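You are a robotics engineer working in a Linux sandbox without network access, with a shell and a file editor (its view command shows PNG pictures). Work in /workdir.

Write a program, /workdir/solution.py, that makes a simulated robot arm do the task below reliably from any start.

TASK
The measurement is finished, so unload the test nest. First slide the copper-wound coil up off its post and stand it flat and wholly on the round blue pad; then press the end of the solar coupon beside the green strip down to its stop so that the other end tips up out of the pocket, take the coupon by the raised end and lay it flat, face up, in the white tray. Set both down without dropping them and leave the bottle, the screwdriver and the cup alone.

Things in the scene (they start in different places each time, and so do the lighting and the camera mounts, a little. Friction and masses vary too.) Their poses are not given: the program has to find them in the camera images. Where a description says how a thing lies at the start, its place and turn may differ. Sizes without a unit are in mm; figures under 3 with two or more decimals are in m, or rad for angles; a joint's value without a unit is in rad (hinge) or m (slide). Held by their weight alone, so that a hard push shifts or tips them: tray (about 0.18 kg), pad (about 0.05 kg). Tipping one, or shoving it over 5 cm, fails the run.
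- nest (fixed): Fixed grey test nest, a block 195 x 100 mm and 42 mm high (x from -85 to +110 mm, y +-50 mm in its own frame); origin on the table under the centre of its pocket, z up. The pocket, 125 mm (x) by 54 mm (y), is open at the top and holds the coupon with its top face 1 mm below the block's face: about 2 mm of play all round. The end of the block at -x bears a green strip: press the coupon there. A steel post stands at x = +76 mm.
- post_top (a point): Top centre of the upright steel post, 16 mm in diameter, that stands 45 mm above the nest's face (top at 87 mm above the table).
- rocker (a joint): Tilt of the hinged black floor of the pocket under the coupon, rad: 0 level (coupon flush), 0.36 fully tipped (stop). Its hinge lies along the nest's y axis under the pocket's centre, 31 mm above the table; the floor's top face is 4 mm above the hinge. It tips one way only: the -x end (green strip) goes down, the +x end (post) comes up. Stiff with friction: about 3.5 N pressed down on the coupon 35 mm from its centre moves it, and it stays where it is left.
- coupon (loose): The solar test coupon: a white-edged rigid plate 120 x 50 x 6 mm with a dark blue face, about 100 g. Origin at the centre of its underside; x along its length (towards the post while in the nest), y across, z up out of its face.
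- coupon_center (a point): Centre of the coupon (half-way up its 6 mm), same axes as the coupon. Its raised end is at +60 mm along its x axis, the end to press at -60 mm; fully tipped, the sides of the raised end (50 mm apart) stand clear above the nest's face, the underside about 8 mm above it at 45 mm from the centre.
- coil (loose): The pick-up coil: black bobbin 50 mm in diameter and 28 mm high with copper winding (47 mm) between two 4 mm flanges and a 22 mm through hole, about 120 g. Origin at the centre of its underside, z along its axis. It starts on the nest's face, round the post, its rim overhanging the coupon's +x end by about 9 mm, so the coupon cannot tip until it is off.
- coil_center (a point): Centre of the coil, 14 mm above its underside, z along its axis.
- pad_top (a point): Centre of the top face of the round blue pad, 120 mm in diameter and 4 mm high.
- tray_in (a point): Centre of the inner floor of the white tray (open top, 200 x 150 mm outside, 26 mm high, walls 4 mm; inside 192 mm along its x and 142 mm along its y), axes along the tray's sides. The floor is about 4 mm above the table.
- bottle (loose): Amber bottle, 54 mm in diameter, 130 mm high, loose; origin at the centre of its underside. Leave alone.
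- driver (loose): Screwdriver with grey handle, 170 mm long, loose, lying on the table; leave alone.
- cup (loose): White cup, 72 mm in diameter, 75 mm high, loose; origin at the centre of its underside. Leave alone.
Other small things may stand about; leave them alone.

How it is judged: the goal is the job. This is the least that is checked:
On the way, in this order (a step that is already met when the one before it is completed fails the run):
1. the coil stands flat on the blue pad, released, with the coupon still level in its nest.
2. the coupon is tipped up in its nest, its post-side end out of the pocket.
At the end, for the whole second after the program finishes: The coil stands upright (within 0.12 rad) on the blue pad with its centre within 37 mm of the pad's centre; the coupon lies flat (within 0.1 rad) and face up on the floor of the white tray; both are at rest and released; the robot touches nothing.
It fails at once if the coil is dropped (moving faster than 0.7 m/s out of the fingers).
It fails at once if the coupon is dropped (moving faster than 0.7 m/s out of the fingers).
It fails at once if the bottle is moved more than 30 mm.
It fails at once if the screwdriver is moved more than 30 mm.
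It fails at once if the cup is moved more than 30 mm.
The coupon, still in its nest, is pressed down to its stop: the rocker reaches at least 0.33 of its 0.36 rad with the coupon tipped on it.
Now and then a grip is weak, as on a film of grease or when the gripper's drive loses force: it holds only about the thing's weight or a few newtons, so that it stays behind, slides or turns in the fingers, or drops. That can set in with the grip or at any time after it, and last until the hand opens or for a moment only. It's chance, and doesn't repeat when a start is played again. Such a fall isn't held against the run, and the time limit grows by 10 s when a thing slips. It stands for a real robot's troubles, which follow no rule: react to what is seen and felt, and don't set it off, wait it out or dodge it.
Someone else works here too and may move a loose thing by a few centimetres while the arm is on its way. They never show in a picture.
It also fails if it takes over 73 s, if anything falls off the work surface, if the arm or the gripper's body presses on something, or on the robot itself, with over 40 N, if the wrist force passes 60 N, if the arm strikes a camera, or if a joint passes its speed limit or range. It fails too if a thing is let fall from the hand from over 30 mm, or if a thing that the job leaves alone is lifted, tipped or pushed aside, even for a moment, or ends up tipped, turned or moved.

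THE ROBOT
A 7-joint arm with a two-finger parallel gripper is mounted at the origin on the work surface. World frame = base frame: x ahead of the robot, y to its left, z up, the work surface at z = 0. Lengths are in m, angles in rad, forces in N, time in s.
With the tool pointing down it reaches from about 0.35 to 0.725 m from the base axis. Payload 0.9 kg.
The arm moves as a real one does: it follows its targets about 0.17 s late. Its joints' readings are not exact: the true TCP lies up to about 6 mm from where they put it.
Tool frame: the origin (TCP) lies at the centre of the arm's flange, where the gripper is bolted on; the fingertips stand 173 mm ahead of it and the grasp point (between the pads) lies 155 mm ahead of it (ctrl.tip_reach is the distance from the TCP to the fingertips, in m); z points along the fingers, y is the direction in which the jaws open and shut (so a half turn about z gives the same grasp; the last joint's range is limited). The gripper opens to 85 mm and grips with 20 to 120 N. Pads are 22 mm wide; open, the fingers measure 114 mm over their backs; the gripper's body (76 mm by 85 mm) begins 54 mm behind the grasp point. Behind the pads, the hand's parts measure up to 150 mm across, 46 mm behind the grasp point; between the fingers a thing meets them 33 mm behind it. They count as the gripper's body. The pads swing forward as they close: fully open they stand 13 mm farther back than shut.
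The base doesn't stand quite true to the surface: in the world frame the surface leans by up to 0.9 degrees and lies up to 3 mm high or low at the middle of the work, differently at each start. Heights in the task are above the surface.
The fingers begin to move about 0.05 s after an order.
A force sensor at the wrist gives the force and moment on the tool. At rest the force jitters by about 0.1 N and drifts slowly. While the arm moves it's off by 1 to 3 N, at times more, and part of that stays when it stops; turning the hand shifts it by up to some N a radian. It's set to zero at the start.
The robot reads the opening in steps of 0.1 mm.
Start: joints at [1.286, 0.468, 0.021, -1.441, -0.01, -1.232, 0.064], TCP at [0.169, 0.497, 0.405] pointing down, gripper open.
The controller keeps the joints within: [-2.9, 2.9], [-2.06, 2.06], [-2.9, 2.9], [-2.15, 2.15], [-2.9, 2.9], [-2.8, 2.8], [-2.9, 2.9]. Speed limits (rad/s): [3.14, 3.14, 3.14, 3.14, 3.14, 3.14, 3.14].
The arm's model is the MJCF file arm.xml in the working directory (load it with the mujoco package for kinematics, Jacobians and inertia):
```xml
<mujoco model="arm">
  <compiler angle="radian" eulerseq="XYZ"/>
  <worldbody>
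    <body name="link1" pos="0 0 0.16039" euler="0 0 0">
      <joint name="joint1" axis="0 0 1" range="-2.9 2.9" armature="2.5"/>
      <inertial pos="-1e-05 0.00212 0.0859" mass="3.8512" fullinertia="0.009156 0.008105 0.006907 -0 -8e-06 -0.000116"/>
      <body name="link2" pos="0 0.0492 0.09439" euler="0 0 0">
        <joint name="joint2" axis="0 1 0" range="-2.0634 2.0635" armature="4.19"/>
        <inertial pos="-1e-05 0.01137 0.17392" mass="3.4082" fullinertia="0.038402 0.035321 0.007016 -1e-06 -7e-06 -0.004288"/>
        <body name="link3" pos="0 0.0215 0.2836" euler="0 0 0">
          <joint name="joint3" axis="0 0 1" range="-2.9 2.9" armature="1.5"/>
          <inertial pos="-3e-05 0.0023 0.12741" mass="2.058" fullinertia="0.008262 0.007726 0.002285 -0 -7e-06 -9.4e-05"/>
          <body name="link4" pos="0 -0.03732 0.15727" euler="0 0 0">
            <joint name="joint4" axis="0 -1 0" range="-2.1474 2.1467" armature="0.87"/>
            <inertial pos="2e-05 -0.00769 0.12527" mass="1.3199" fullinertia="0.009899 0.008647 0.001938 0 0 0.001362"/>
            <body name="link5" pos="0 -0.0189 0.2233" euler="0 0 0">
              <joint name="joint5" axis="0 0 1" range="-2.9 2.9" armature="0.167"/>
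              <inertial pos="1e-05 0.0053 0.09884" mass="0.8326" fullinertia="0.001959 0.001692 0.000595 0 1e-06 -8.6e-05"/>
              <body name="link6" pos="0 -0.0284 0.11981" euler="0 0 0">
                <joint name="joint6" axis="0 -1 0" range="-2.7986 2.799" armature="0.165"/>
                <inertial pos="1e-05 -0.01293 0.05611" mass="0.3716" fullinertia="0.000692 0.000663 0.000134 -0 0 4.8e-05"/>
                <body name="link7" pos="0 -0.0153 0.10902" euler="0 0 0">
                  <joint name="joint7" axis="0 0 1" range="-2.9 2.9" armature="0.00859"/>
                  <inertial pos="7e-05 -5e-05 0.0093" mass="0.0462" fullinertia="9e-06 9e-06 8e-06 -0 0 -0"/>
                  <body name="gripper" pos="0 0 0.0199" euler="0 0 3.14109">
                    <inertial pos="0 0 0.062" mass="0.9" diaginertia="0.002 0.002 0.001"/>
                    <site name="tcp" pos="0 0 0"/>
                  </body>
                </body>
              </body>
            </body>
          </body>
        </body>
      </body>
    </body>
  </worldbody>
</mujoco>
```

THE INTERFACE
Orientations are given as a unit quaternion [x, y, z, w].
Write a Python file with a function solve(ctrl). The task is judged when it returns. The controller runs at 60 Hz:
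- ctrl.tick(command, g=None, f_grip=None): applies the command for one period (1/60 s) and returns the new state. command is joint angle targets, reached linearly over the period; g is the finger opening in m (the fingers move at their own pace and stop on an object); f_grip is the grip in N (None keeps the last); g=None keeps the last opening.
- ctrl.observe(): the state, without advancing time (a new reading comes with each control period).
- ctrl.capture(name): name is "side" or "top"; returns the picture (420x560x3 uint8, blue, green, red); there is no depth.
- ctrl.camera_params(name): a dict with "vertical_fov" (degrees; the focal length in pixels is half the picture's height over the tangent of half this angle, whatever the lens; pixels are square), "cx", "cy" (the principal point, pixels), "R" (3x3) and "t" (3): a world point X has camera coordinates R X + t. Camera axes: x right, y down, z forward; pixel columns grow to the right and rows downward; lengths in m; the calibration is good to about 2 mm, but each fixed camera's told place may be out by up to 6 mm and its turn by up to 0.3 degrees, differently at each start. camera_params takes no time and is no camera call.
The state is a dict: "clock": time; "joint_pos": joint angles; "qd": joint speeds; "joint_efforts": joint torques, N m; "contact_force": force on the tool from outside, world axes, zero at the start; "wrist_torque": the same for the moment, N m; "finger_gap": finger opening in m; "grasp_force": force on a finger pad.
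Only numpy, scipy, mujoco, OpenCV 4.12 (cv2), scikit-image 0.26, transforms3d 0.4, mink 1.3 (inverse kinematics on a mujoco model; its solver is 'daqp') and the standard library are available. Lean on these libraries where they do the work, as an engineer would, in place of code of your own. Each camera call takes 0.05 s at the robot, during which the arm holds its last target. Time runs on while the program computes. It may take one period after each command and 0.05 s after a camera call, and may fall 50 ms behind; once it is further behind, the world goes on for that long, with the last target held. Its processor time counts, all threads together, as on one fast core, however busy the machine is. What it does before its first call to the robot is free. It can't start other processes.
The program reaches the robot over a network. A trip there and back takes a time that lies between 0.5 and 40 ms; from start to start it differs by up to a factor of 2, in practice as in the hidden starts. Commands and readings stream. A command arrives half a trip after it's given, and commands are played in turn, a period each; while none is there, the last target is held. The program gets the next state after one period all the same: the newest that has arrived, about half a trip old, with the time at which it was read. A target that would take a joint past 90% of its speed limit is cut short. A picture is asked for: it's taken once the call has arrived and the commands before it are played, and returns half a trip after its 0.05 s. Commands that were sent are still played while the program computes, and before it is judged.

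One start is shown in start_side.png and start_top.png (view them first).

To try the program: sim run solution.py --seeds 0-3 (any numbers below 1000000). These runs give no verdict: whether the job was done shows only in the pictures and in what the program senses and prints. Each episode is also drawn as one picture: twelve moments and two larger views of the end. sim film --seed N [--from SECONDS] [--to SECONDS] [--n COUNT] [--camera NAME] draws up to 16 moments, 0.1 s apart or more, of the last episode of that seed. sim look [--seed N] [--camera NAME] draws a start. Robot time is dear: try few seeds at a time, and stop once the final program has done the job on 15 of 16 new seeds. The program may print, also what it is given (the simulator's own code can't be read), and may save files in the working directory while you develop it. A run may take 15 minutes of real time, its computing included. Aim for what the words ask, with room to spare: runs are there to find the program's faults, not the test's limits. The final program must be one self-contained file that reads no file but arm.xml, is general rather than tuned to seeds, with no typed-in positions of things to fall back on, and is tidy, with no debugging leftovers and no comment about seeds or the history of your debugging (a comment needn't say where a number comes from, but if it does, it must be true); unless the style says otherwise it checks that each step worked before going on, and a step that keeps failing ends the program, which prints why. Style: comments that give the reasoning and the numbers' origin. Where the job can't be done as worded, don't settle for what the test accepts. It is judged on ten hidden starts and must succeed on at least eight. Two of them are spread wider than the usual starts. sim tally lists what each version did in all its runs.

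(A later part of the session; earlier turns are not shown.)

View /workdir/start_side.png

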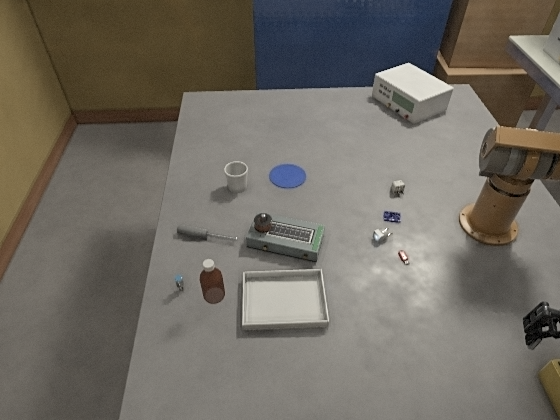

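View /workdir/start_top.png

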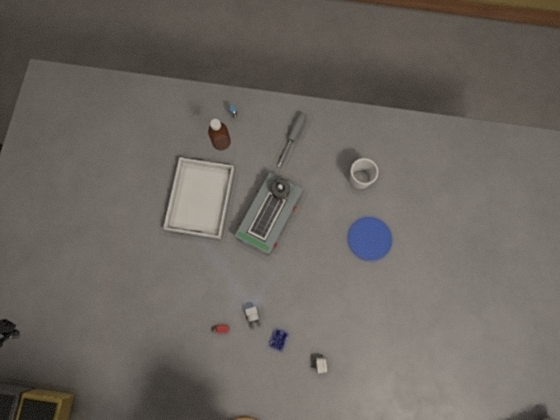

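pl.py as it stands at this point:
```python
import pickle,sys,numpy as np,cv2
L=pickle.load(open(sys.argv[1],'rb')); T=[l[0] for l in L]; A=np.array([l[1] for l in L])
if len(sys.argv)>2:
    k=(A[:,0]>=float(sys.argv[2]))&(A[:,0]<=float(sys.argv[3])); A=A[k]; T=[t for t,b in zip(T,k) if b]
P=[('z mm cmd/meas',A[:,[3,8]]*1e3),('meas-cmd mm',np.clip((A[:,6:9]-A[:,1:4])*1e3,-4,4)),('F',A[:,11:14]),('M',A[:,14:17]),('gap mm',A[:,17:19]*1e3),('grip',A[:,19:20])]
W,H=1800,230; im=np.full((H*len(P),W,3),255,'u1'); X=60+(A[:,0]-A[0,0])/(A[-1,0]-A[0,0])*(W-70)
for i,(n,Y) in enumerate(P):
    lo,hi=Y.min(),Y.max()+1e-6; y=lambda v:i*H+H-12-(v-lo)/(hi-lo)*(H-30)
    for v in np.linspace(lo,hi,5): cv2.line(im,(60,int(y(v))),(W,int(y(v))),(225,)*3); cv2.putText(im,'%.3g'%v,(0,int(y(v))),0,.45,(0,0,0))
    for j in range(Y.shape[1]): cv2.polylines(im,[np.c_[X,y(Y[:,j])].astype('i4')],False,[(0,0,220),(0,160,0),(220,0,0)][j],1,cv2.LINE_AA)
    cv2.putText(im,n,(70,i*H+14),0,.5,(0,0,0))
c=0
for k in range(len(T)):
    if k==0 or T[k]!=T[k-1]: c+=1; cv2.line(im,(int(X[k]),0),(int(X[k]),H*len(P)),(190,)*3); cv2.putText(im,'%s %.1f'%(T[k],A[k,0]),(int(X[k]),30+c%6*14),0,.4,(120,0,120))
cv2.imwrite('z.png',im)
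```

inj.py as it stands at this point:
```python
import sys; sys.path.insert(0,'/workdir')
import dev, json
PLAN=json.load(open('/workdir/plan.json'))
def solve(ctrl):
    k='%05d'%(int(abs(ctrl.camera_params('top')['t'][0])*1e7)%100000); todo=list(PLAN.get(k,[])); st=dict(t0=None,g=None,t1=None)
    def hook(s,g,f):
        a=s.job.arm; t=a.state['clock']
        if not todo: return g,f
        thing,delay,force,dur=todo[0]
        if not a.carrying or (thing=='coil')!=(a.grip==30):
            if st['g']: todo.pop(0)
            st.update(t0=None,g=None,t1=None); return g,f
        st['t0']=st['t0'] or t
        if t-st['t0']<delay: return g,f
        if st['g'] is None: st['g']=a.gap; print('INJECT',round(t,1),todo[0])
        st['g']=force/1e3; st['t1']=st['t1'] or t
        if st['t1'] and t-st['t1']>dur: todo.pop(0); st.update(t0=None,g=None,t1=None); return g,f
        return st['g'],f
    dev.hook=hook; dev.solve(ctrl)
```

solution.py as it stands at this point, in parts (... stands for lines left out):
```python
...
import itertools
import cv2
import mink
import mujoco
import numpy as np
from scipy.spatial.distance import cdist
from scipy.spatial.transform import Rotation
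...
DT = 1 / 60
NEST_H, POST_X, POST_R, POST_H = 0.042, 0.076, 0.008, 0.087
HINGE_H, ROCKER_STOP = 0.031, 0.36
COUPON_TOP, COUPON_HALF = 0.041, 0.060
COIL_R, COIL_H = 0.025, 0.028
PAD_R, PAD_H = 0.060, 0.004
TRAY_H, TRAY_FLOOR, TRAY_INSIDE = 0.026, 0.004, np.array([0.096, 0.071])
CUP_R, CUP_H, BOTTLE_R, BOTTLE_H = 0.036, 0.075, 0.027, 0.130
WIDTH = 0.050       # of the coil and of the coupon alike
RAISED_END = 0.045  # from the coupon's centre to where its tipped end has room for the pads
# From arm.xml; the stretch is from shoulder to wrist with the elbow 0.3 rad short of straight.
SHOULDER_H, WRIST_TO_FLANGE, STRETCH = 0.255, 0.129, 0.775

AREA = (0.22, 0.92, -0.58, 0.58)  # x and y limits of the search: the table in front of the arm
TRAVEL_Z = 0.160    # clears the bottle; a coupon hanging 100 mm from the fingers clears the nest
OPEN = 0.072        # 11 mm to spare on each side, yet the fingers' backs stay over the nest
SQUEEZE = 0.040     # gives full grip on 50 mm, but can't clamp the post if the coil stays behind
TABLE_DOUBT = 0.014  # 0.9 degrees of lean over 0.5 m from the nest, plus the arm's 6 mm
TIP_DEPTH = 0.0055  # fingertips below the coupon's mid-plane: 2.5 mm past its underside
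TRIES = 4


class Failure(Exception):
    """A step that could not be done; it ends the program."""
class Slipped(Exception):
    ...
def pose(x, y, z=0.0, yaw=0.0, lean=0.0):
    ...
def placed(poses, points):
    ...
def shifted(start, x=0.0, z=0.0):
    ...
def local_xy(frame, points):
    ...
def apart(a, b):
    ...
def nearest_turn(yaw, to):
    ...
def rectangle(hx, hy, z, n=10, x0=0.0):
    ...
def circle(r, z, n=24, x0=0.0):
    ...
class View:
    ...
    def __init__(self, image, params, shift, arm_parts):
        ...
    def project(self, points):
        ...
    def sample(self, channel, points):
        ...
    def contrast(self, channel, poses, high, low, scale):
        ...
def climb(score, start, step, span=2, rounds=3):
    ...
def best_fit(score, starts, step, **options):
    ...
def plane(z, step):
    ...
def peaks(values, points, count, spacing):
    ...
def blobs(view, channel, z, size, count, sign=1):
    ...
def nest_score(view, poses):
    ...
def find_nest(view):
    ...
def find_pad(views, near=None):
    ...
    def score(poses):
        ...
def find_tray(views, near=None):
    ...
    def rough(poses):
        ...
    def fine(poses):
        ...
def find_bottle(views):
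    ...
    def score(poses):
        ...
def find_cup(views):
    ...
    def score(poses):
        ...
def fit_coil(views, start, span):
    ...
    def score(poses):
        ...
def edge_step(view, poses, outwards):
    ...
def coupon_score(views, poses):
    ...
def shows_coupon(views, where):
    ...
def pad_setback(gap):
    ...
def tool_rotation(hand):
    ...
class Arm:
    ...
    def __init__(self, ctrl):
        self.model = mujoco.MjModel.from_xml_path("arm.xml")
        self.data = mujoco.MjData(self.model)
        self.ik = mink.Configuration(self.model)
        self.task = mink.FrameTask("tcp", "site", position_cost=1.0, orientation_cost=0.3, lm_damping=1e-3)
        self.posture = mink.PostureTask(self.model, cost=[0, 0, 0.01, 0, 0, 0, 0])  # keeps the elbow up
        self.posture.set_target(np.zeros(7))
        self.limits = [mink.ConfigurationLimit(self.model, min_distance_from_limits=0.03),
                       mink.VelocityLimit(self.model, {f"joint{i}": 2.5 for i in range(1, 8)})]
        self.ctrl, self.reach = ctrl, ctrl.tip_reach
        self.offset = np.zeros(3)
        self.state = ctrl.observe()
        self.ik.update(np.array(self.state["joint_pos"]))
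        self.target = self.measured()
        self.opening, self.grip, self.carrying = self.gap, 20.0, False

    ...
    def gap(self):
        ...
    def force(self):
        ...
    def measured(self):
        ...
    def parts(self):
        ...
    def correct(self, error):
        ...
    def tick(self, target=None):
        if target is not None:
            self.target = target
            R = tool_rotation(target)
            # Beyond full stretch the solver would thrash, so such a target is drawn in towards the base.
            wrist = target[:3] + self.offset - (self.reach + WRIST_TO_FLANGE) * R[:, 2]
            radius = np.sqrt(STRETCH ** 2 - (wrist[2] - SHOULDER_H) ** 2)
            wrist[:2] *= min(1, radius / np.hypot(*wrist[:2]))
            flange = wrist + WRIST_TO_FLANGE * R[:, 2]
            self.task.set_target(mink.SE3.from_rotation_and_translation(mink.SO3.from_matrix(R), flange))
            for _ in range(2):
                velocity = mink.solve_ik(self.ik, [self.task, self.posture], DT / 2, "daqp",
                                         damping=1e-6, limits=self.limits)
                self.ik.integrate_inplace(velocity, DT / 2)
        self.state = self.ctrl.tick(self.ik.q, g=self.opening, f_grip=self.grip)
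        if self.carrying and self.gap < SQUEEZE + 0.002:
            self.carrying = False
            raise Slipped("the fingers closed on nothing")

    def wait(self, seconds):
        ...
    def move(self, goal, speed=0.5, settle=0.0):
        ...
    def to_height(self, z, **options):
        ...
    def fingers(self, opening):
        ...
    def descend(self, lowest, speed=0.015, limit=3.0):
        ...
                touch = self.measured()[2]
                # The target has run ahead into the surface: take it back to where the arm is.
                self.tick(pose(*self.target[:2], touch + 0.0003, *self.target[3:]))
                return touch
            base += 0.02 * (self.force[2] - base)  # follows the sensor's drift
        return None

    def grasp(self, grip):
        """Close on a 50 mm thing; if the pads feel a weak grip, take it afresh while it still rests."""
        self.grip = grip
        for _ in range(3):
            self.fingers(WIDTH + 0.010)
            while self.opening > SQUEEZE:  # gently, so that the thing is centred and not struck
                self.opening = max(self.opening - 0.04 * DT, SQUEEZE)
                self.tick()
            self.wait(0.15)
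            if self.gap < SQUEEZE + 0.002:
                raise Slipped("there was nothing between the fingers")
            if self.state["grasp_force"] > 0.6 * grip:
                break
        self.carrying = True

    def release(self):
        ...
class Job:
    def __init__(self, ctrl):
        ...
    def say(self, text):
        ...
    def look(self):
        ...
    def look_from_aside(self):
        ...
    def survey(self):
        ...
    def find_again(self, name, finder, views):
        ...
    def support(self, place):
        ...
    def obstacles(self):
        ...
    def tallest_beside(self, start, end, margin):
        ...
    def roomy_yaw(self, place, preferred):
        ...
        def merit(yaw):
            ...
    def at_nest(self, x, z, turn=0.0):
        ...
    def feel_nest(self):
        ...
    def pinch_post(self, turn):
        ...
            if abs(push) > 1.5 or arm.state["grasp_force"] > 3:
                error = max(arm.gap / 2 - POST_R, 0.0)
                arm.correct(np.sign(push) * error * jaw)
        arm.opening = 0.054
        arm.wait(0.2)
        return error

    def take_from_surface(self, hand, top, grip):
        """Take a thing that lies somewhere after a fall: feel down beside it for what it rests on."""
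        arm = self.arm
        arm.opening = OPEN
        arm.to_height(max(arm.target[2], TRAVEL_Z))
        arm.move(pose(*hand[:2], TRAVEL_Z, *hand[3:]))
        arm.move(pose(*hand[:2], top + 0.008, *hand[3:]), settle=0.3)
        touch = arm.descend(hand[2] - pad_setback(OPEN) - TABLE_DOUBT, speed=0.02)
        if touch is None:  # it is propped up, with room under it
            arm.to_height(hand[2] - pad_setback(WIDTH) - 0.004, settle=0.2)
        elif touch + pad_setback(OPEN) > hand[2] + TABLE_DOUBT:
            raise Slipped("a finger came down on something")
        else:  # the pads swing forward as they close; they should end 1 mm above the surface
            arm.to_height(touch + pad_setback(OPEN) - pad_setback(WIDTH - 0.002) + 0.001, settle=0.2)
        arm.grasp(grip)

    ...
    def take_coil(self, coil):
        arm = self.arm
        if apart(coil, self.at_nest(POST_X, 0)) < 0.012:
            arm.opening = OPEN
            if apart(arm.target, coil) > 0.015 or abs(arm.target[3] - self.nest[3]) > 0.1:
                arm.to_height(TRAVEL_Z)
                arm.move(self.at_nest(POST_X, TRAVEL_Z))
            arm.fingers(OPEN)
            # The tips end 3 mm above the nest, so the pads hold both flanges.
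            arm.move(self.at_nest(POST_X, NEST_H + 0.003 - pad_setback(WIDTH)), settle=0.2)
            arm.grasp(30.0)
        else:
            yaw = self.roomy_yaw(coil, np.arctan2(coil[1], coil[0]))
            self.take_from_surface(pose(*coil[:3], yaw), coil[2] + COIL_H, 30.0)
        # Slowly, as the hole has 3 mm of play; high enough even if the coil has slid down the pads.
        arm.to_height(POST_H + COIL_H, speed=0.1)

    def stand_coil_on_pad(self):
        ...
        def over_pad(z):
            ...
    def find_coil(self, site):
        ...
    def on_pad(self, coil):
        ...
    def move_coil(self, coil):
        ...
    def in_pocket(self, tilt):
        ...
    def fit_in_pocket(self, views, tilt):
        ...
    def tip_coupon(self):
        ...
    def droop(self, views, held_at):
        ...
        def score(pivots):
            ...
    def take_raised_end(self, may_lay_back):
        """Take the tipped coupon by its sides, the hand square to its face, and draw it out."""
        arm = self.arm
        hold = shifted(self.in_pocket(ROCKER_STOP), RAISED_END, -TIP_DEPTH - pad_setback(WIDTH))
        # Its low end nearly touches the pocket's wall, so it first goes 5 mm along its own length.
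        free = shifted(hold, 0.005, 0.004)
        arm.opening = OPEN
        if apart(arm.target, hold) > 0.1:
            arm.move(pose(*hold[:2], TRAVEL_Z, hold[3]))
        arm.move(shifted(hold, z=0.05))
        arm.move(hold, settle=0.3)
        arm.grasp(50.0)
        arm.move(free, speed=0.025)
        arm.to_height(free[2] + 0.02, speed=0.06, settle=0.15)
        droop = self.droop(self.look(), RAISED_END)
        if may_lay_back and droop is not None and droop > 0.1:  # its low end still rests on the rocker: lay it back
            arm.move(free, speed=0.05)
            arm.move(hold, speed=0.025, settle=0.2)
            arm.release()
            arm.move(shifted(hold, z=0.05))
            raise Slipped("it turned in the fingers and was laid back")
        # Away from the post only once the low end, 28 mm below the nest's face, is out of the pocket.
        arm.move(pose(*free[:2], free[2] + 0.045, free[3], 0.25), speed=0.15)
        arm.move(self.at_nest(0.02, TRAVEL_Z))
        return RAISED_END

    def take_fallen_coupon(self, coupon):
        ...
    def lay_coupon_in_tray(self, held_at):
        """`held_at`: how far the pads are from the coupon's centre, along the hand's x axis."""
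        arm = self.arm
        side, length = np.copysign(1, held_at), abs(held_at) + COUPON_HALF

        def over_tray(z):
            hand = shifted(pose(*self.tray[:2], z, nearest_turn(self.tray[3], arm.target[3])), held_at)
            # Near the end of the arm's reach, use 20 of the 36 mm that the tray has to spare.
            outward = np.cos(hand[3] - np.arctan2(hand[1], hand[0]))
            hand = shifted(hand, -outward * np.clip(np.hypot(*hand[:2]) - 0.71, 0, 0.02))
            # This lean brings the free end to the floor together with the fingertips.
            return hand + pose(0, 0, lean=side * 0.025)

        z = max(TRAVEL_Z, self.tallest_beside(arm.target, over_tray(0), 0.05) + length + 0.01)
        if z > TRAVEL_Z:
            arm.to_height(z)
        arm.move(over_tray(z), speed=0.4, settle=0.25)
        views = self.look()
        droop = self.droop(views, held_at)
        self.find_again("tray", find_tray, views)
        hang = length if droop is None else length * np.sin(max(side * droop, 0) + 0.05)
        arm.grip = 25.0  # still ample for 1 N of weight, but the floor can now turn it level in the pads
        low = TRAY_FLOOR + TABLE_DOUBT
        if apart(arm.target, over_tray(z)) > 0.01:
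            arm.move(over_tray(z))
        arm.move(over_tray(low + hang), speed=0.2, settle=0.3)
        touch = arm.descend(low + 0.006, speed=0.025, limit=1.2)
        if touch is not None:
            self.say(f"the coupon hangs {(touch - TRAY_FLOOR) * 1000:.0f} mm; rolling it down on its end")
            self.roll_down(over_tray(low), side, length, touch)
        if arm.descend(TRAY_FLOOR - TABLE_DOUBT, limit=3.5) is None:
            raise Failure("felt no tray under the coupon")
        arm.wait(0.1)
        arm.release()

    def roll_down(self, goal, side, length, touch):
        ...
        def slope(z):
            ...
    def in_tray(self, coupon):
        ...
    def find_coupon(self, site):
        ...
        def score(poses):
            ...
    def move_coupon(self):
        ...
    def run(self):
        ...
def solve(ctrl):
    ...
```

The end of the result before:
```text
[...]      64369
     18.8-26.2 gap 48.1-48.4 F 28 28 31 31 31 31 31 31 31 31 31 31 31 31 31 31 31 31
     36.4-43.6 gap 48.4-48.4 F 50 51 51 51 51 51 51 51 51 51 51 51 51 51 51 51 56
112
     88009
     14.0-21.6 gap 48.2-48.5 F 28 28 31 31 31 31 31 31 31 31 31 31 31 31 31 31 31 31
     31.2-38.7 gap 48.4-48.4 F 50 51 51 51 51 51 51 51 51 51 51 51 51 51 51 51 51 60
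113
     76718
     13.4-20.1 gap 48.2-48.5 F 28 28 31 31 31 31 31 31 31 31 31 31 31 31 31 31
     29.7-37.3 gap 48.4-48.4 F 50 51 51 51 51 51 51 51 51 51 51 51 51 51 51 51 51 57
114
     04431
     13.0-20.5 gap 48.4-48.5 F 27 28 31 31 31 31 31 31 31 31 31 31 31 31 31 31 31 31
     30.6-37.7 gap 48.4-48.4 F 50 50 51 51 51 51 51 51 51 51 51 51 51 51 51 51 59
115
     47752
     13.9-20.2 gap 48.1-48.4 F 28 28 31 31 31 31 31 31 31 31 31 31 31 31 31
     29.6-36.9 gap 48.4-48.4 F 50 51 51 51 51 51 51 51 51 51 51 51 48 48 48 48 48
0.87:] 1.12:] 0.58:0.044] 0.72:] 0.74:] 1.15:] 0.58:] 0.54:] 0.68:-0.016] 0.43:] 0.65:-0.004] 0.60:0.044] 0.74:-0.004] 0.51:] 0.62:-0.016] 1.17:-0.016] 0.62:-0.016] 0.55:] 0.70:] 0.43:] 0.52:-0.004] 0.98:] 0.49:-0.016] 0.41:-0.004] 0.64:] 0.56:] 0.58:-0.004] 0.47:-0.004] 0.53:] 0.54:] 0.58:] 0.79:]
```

```bash
cd /workdir; python pl.py logs/l15522.pkl 28 37.5; cp z.png z1.png; python pl.py logs/l12339.pkl 8 20; sim film --seed 110 --from 32.6 --to 37 --n 12; grep -A12 'seed 109:' out1.txt
```

View /workdir/z1.png

View /workdir/z.png

```text
picture: /workdir/pics/part_3_110.png
seed 109: ran (44.41 s, 0.37 s of it while the program computed)
  peaks (forces smoothed over 0.04 s; joint_speed as a share of its limit): {'wrist_N': 22.55, 'joint_speed': 0.58}
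  printed:
     14.1 s  nest felt [ 1.9 12.4 -2.5] mm from where it was seen
     21.0 s  DBG pad 0.96
     25.7 s  DBG coil 1.98 [0.462 0.293 0.004 0.    0.   ]
     25.7 s  the coil stands 2 mm from the pad's centre
     31.0 s  DBG pocket 1.29 0.36
     31.0 s  the coupon is at its stop: 13.7 mm down under 11 N
     34.9 s  DBG droop 0.70 [-0.001  0.    -0.005  0.    -0.04 ]
     37.9 s  DBG droop 0.43 [-0.006  0.     0.     0.     0.02 ]
     37.9 s  DBG tray 0.75
     42.8 s  DBG laid 0.79 [-0.006 -0.006  0.     0.002  0.   ]
```

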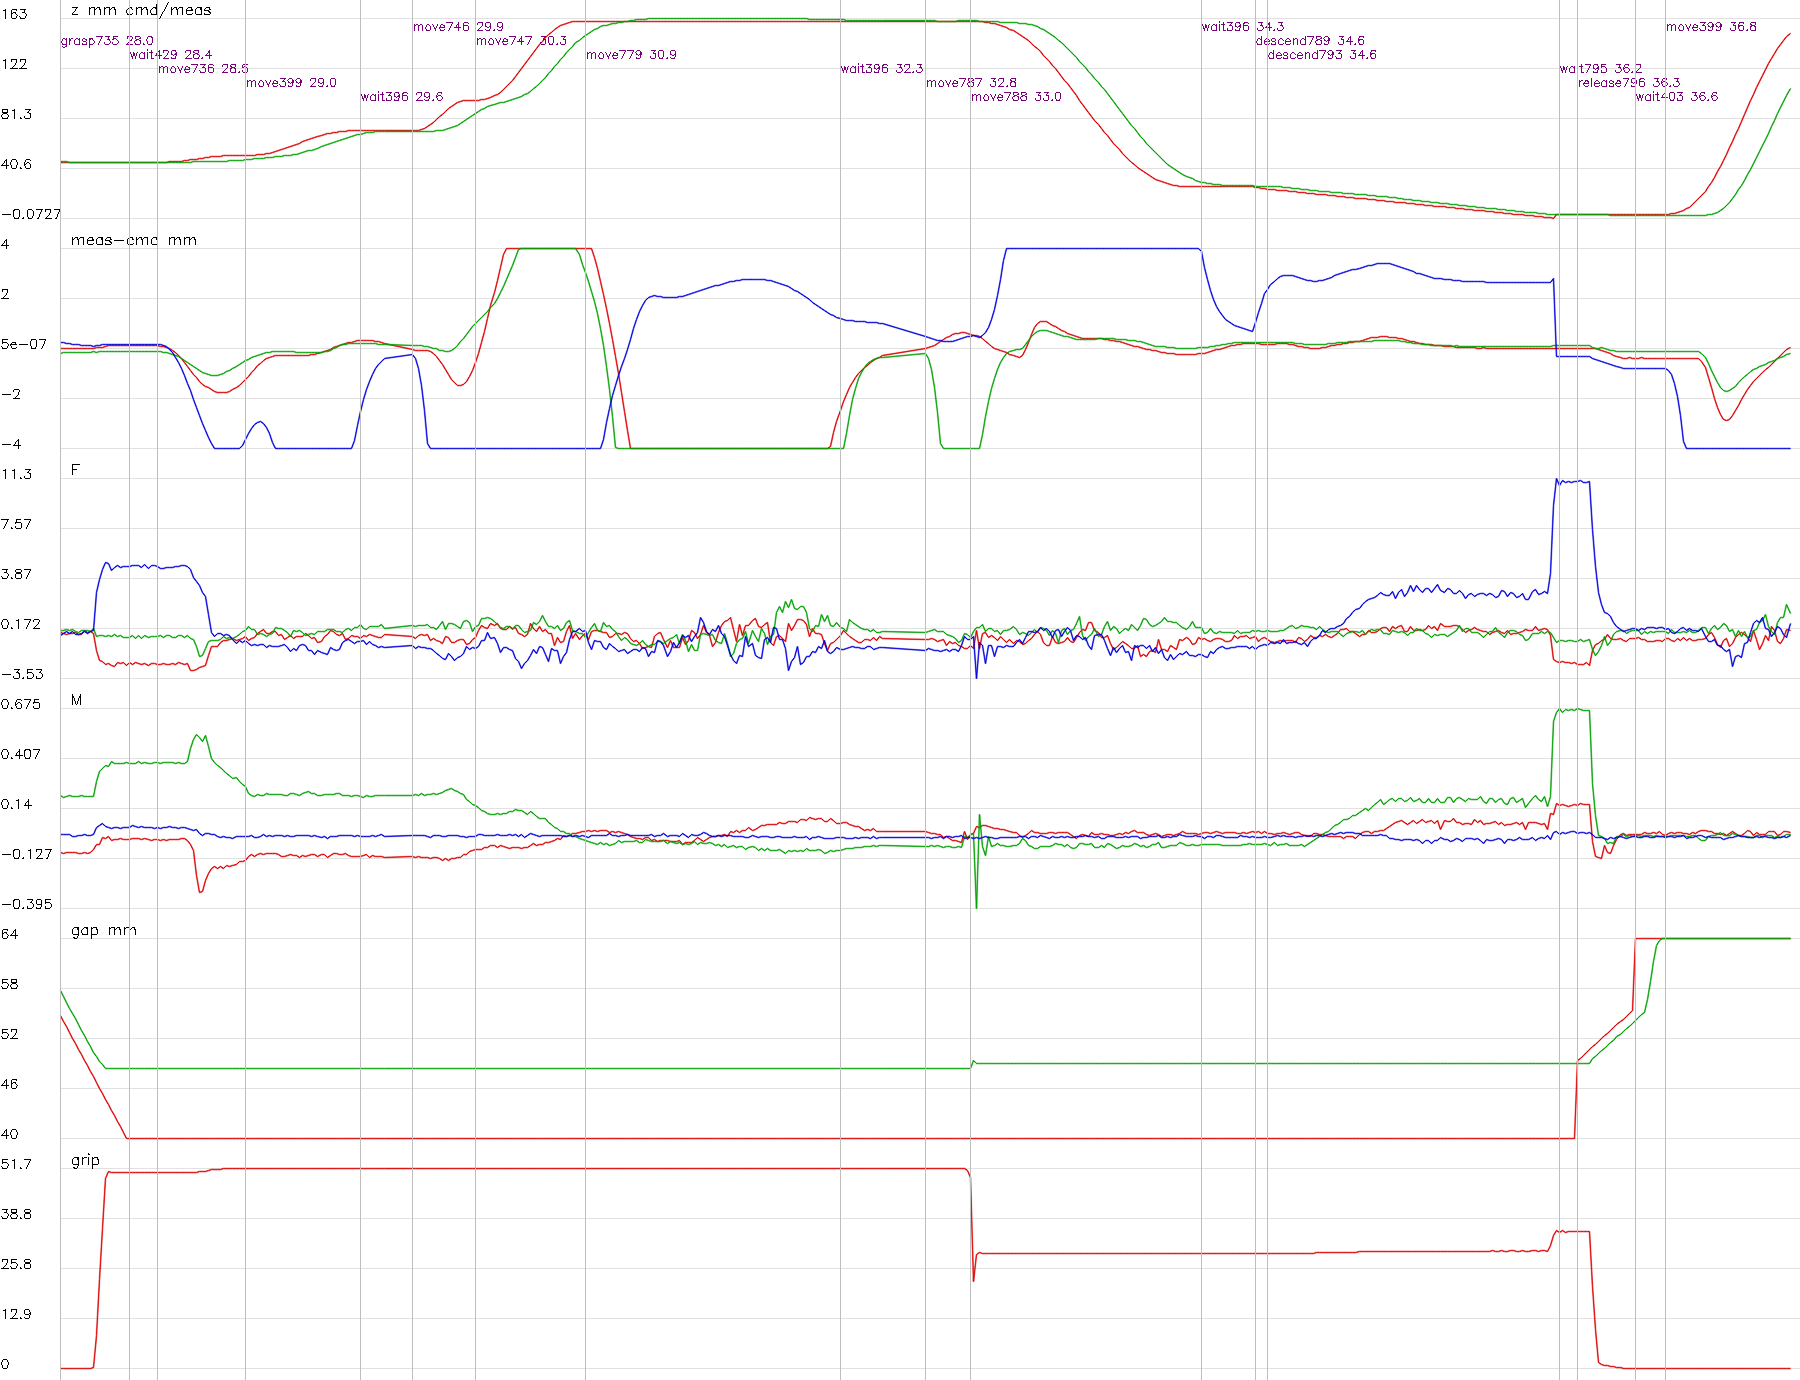

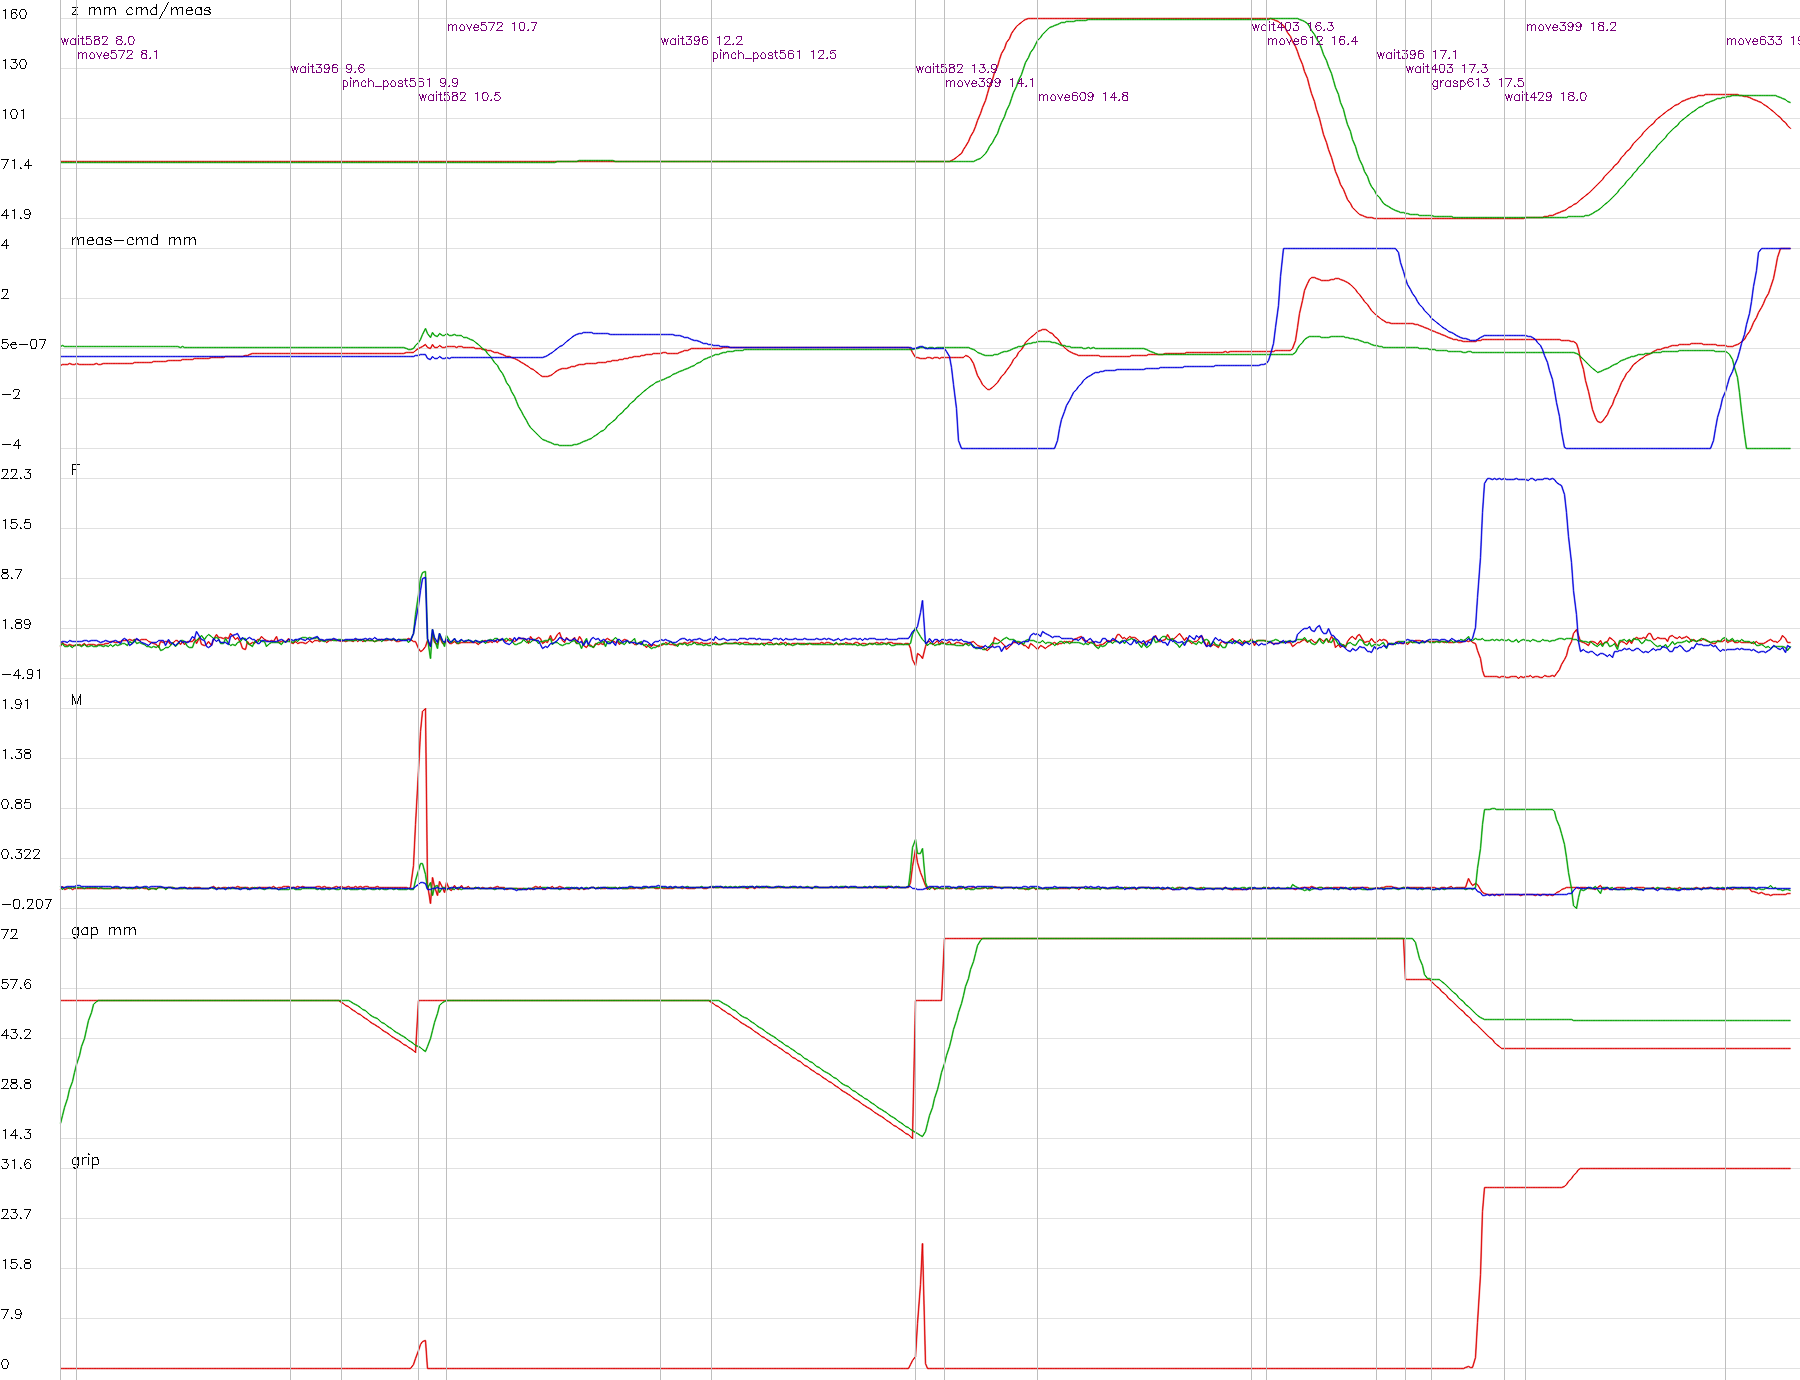

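```bash
cd /workdir; python - <<'E'
s=open('solution.py').read()
s=s.replace('''        arm.grip = 25.0  # still ample for 1 N of weight, but the floor can now turn it level in the pads
''','')
s=s.replace("arm.grasp(30.0)","arm.grasp()").replace("arm.grasp(50.0)","arm.grasp()").replace("arm.grasp(grip)","arm.grasp()").replace(", 30.0)",")").replace(", 50.0)",")").replace("hand, top, grip)","hand, top)")
s=s.replace("def grasp(self, grip):","def grasp(self):").replace("        self.grip = grip\n","").replace("0.6 * grip","0.6 * GRIP").replace("f_grip=self.grip","f_grip=GRIP")
s=s.replace("self.opening, self.grip, self.carrying = self.gap, 20.0, False","self.opening, self.carrying = self.gap, False")
s=s.replace('''TABLE_DOUBT =''','''GRIP = 25.0         # N; holds the coupon level by its end, yet lets the tray's floor turn it in the pads
TABLE_DOUBT =''')
s=s.replace('''            arm.opening = OPEN
            if apart(arm.target, coil) > 0.015 or abs(arm.target[3] - self.nest[3]) > 0.1:
                arm.to_height(TRAVEL_Z)
                arm.move(self.at_nest(POST_X, TRAVEL_Z))
            arm.fingers(OPEN)
''','''            # The hand is either round the post already or at travelling height.
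            arm.move(self.at_nest(POST_X, arm.target[2]))
            arm.fingers(OPEN)
''')
s=s.replace("limit=3.5) is None","limit=4.5) is None")
open('solution.py','w').write(s)
s=open('inj.py').read()
s=s.replace("(thing=='coil')!=(a.grip==30)","(thing=='coil')==any(p['tag']=='tip_coupon' for p in s.pics)")
open('inj.py','w').write(s)
E
echo '{"06072":[["coupon",3.0,49.86,0.45]],"22755":[["coupon",3.3,49.87,30]],"68495":[["coupon",3.3,53,0.3]],"70610":[["coil",1.85,53,0.3],["coupon",2.6,49.88,0.25]]}' > plan.json; sim run inj.py --seeds 4-7 | grep -v drawn
```

```text
seed 4: ran (45.76 s, 0.38 s of it while the program computed)
  peaks (forces smoothed over 0.04 s; joint_speed as a share of its limit): {'wrist_N': 17.8, 'joint_speed': 0.57}
  printed:
     11.2 s  nest felt [3.  3.9 0.3] mm from where it was seen
     16.6 s  DBG pad 0.64
     20.9 s  DBG coil 1.09 [ 0.482 -0.271  0.004  0.     0.   ]
     20.9 s  the coil stands 4 mm from the pad's centre
     26.3 s  DBG pocket 0.84 0.23
     26.3 s  the coupon is at its stop: 12.4 mm down under 11 N
     30.2 s  DBG droop 0.60 [-0.003  0.    -0.003  0.    -0.016]
    INJECT 31.9 ['coupon', 3.0, 49.86, 0.45]
     32.5 s  DBG droop 0.14 [ 0.006  0.    -0.01   0.     0.032]
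     32.5 s  DBG tray 1.19
     34.3 s  the coupon hangs 103 mm; rolling it down on its end
    STOPPED the hanging coupon would not lie down
    log 06072
seed 5: ran (52.87 s, 0.34 s of it while the program computed)
  peaks (forces smoothed over 0.04 s; joint_speed as a share of its limit): {'wrist_N': 16.29, 'joint_speed': 0.57}
  printed:
     12.1 s  nest felt [ 1.3  3.3 -4.4] mm from where it was seen
     17.5 s  DBG pad 1.12
     21.7 s  DBG coil 2.04 [0.518 0.319 0.004 0.    0.   ]
     21.7 s  the coil stands 3 mm from the pad's centre
     27.2 s  DBG pocket 0.91 0.21
     27.2 s  the coupon is at its stop: 13.0 mm down under 10 N
     31.1 s  DBG droop 0.61 [-0.001  0.    -0.008  0.     0.14 ]
     33.7 s  lost the coupon: it turned in the fingers and was laid back
     37.6 s  DBG droop 0.72 [-0.001  0.    -0.004  0.    -0.016]
    INJECT 39.6 ['coupon', 3.3, 49.87, 30]
     40.6 s  DBG droop 0.04 [ 0.006  0.     0.003  0.    -0.16 ]
     40.6 s  DBG tray 0.69
     42.5 s  the coupon hangs 100 mm; rolling it down on its end
     51.3 s  DBG laid 0.76 [-0.     0.008  0.    -0.018  0.   ]
     51.3 s  the coupon lies face up 14 mm from the tray's centre
     51.3 s  DBG coil 2.24 [0.519 0.319 0.004 0.    0.   ]
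     51.3 s  done
    log 22755
seed 6: ran (52.7 s, 1.23 s of it while the program computed)
  peaks (forces smoothed over 0.04 s; joint_speed as a share of its limit): {'wrist_N': 29.25, 'joint_speed': 0.57}
  printed:
     11.3 s  nest felt [1.1 3.8 0.3] mm from where it was seen
     16.7 s  DBG pad 1.25
     21.2 s  DBG coil 2.13 [0.569 0.4   0.004 0.    0.   ]
     21.2 s  the coil stands 3 mm from the pad's centre
     26.7 s  DBG pocket 1.32 0.55
     26.7 s  the coupon is at its stop: 12.2 mm down under 11 N
     31.4 s  DBG droop 0.69 [-0.003  0.    -0.003  0.    -0.004]
    INJECT 33.4 ['coupon', 3.3, 53, 0.3]
     33.9 s  lost the coupon: the fingers closed on nothing
     36.5 s  DBG tray 1.47
     36.5 s  DBG coupon [ 0.416 -0.139  0.003  0.023  0.   ] 1.98 [ 0.416 -0.139  0.003  0.013 -0.019] 1.99 0.26 0.51
     46.1 s  DBG droop 0.52 [-0.002  0.    -0.003  0.    -0.016]
     46.1 s  DBG tray 0.98
     51.1 s  DBG laid 1.16 [-0.001 -0.002  0.    -0.007  0.   ]
     51.1 s  the coupon lies face up 3 mm from the tray's centre
     51.1 s  DBG coil 2.47 [0.57  0.4   0.004 0.    0.   ]
     51.1 s  done
    log 68495
seed 7: ran (39.2 s, 0.36 s of it while the program computed)
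  peaks (forces smoothed over 0.04 s; joint_speed as a share of its limit): {'wrist_N': 18.42, 'joint_speed': 0.57}
  printed:
     11.8 s  nest felt [ 0.6  2.3 -2.6] mm from where it was seen
    INJECT 15.6 ['coil', 1.85, 53, 0.3]
     16.1 s  lost the coil: the fingers closed on nothing
     17.3 s  DBG coil 1.17 [ 0.559 -0.201  0.004  0.     0.   ]
     17.3 s  the coil stands 17 mm from the pad's centre
     22.7 s  DBG pocket 0.78 0.26
     22.7 s  the coupon is at its stop: 13.5 mm down under 11 N
     26.6 s  DBG droop 0.61 [-0.001  0.    -0.002  0.    -0.016]
    INJECT 27.9 ['coupon', 2.6, 49.88, 0.25]
     29.8 s  DBG droop 1.05 [-0.003  0.    -0.002  0.     0.584]
     29.8 s  DBG tray 1.35
     32.0 s  the coupon hangs 59 mm; rolling it down on its end
     37.6 s  DBG laid 1.60 [-0.005 -0.     0.     0.005  0.   ]
     37.6 s  the coupon lies face up 2 mm from the tray's centre
     37.6 s  DBG coil 2.22 [ 0.559 -0.202  0.004  0.     0.   ]
     37.6 s  done
    log 70610
4 run
```

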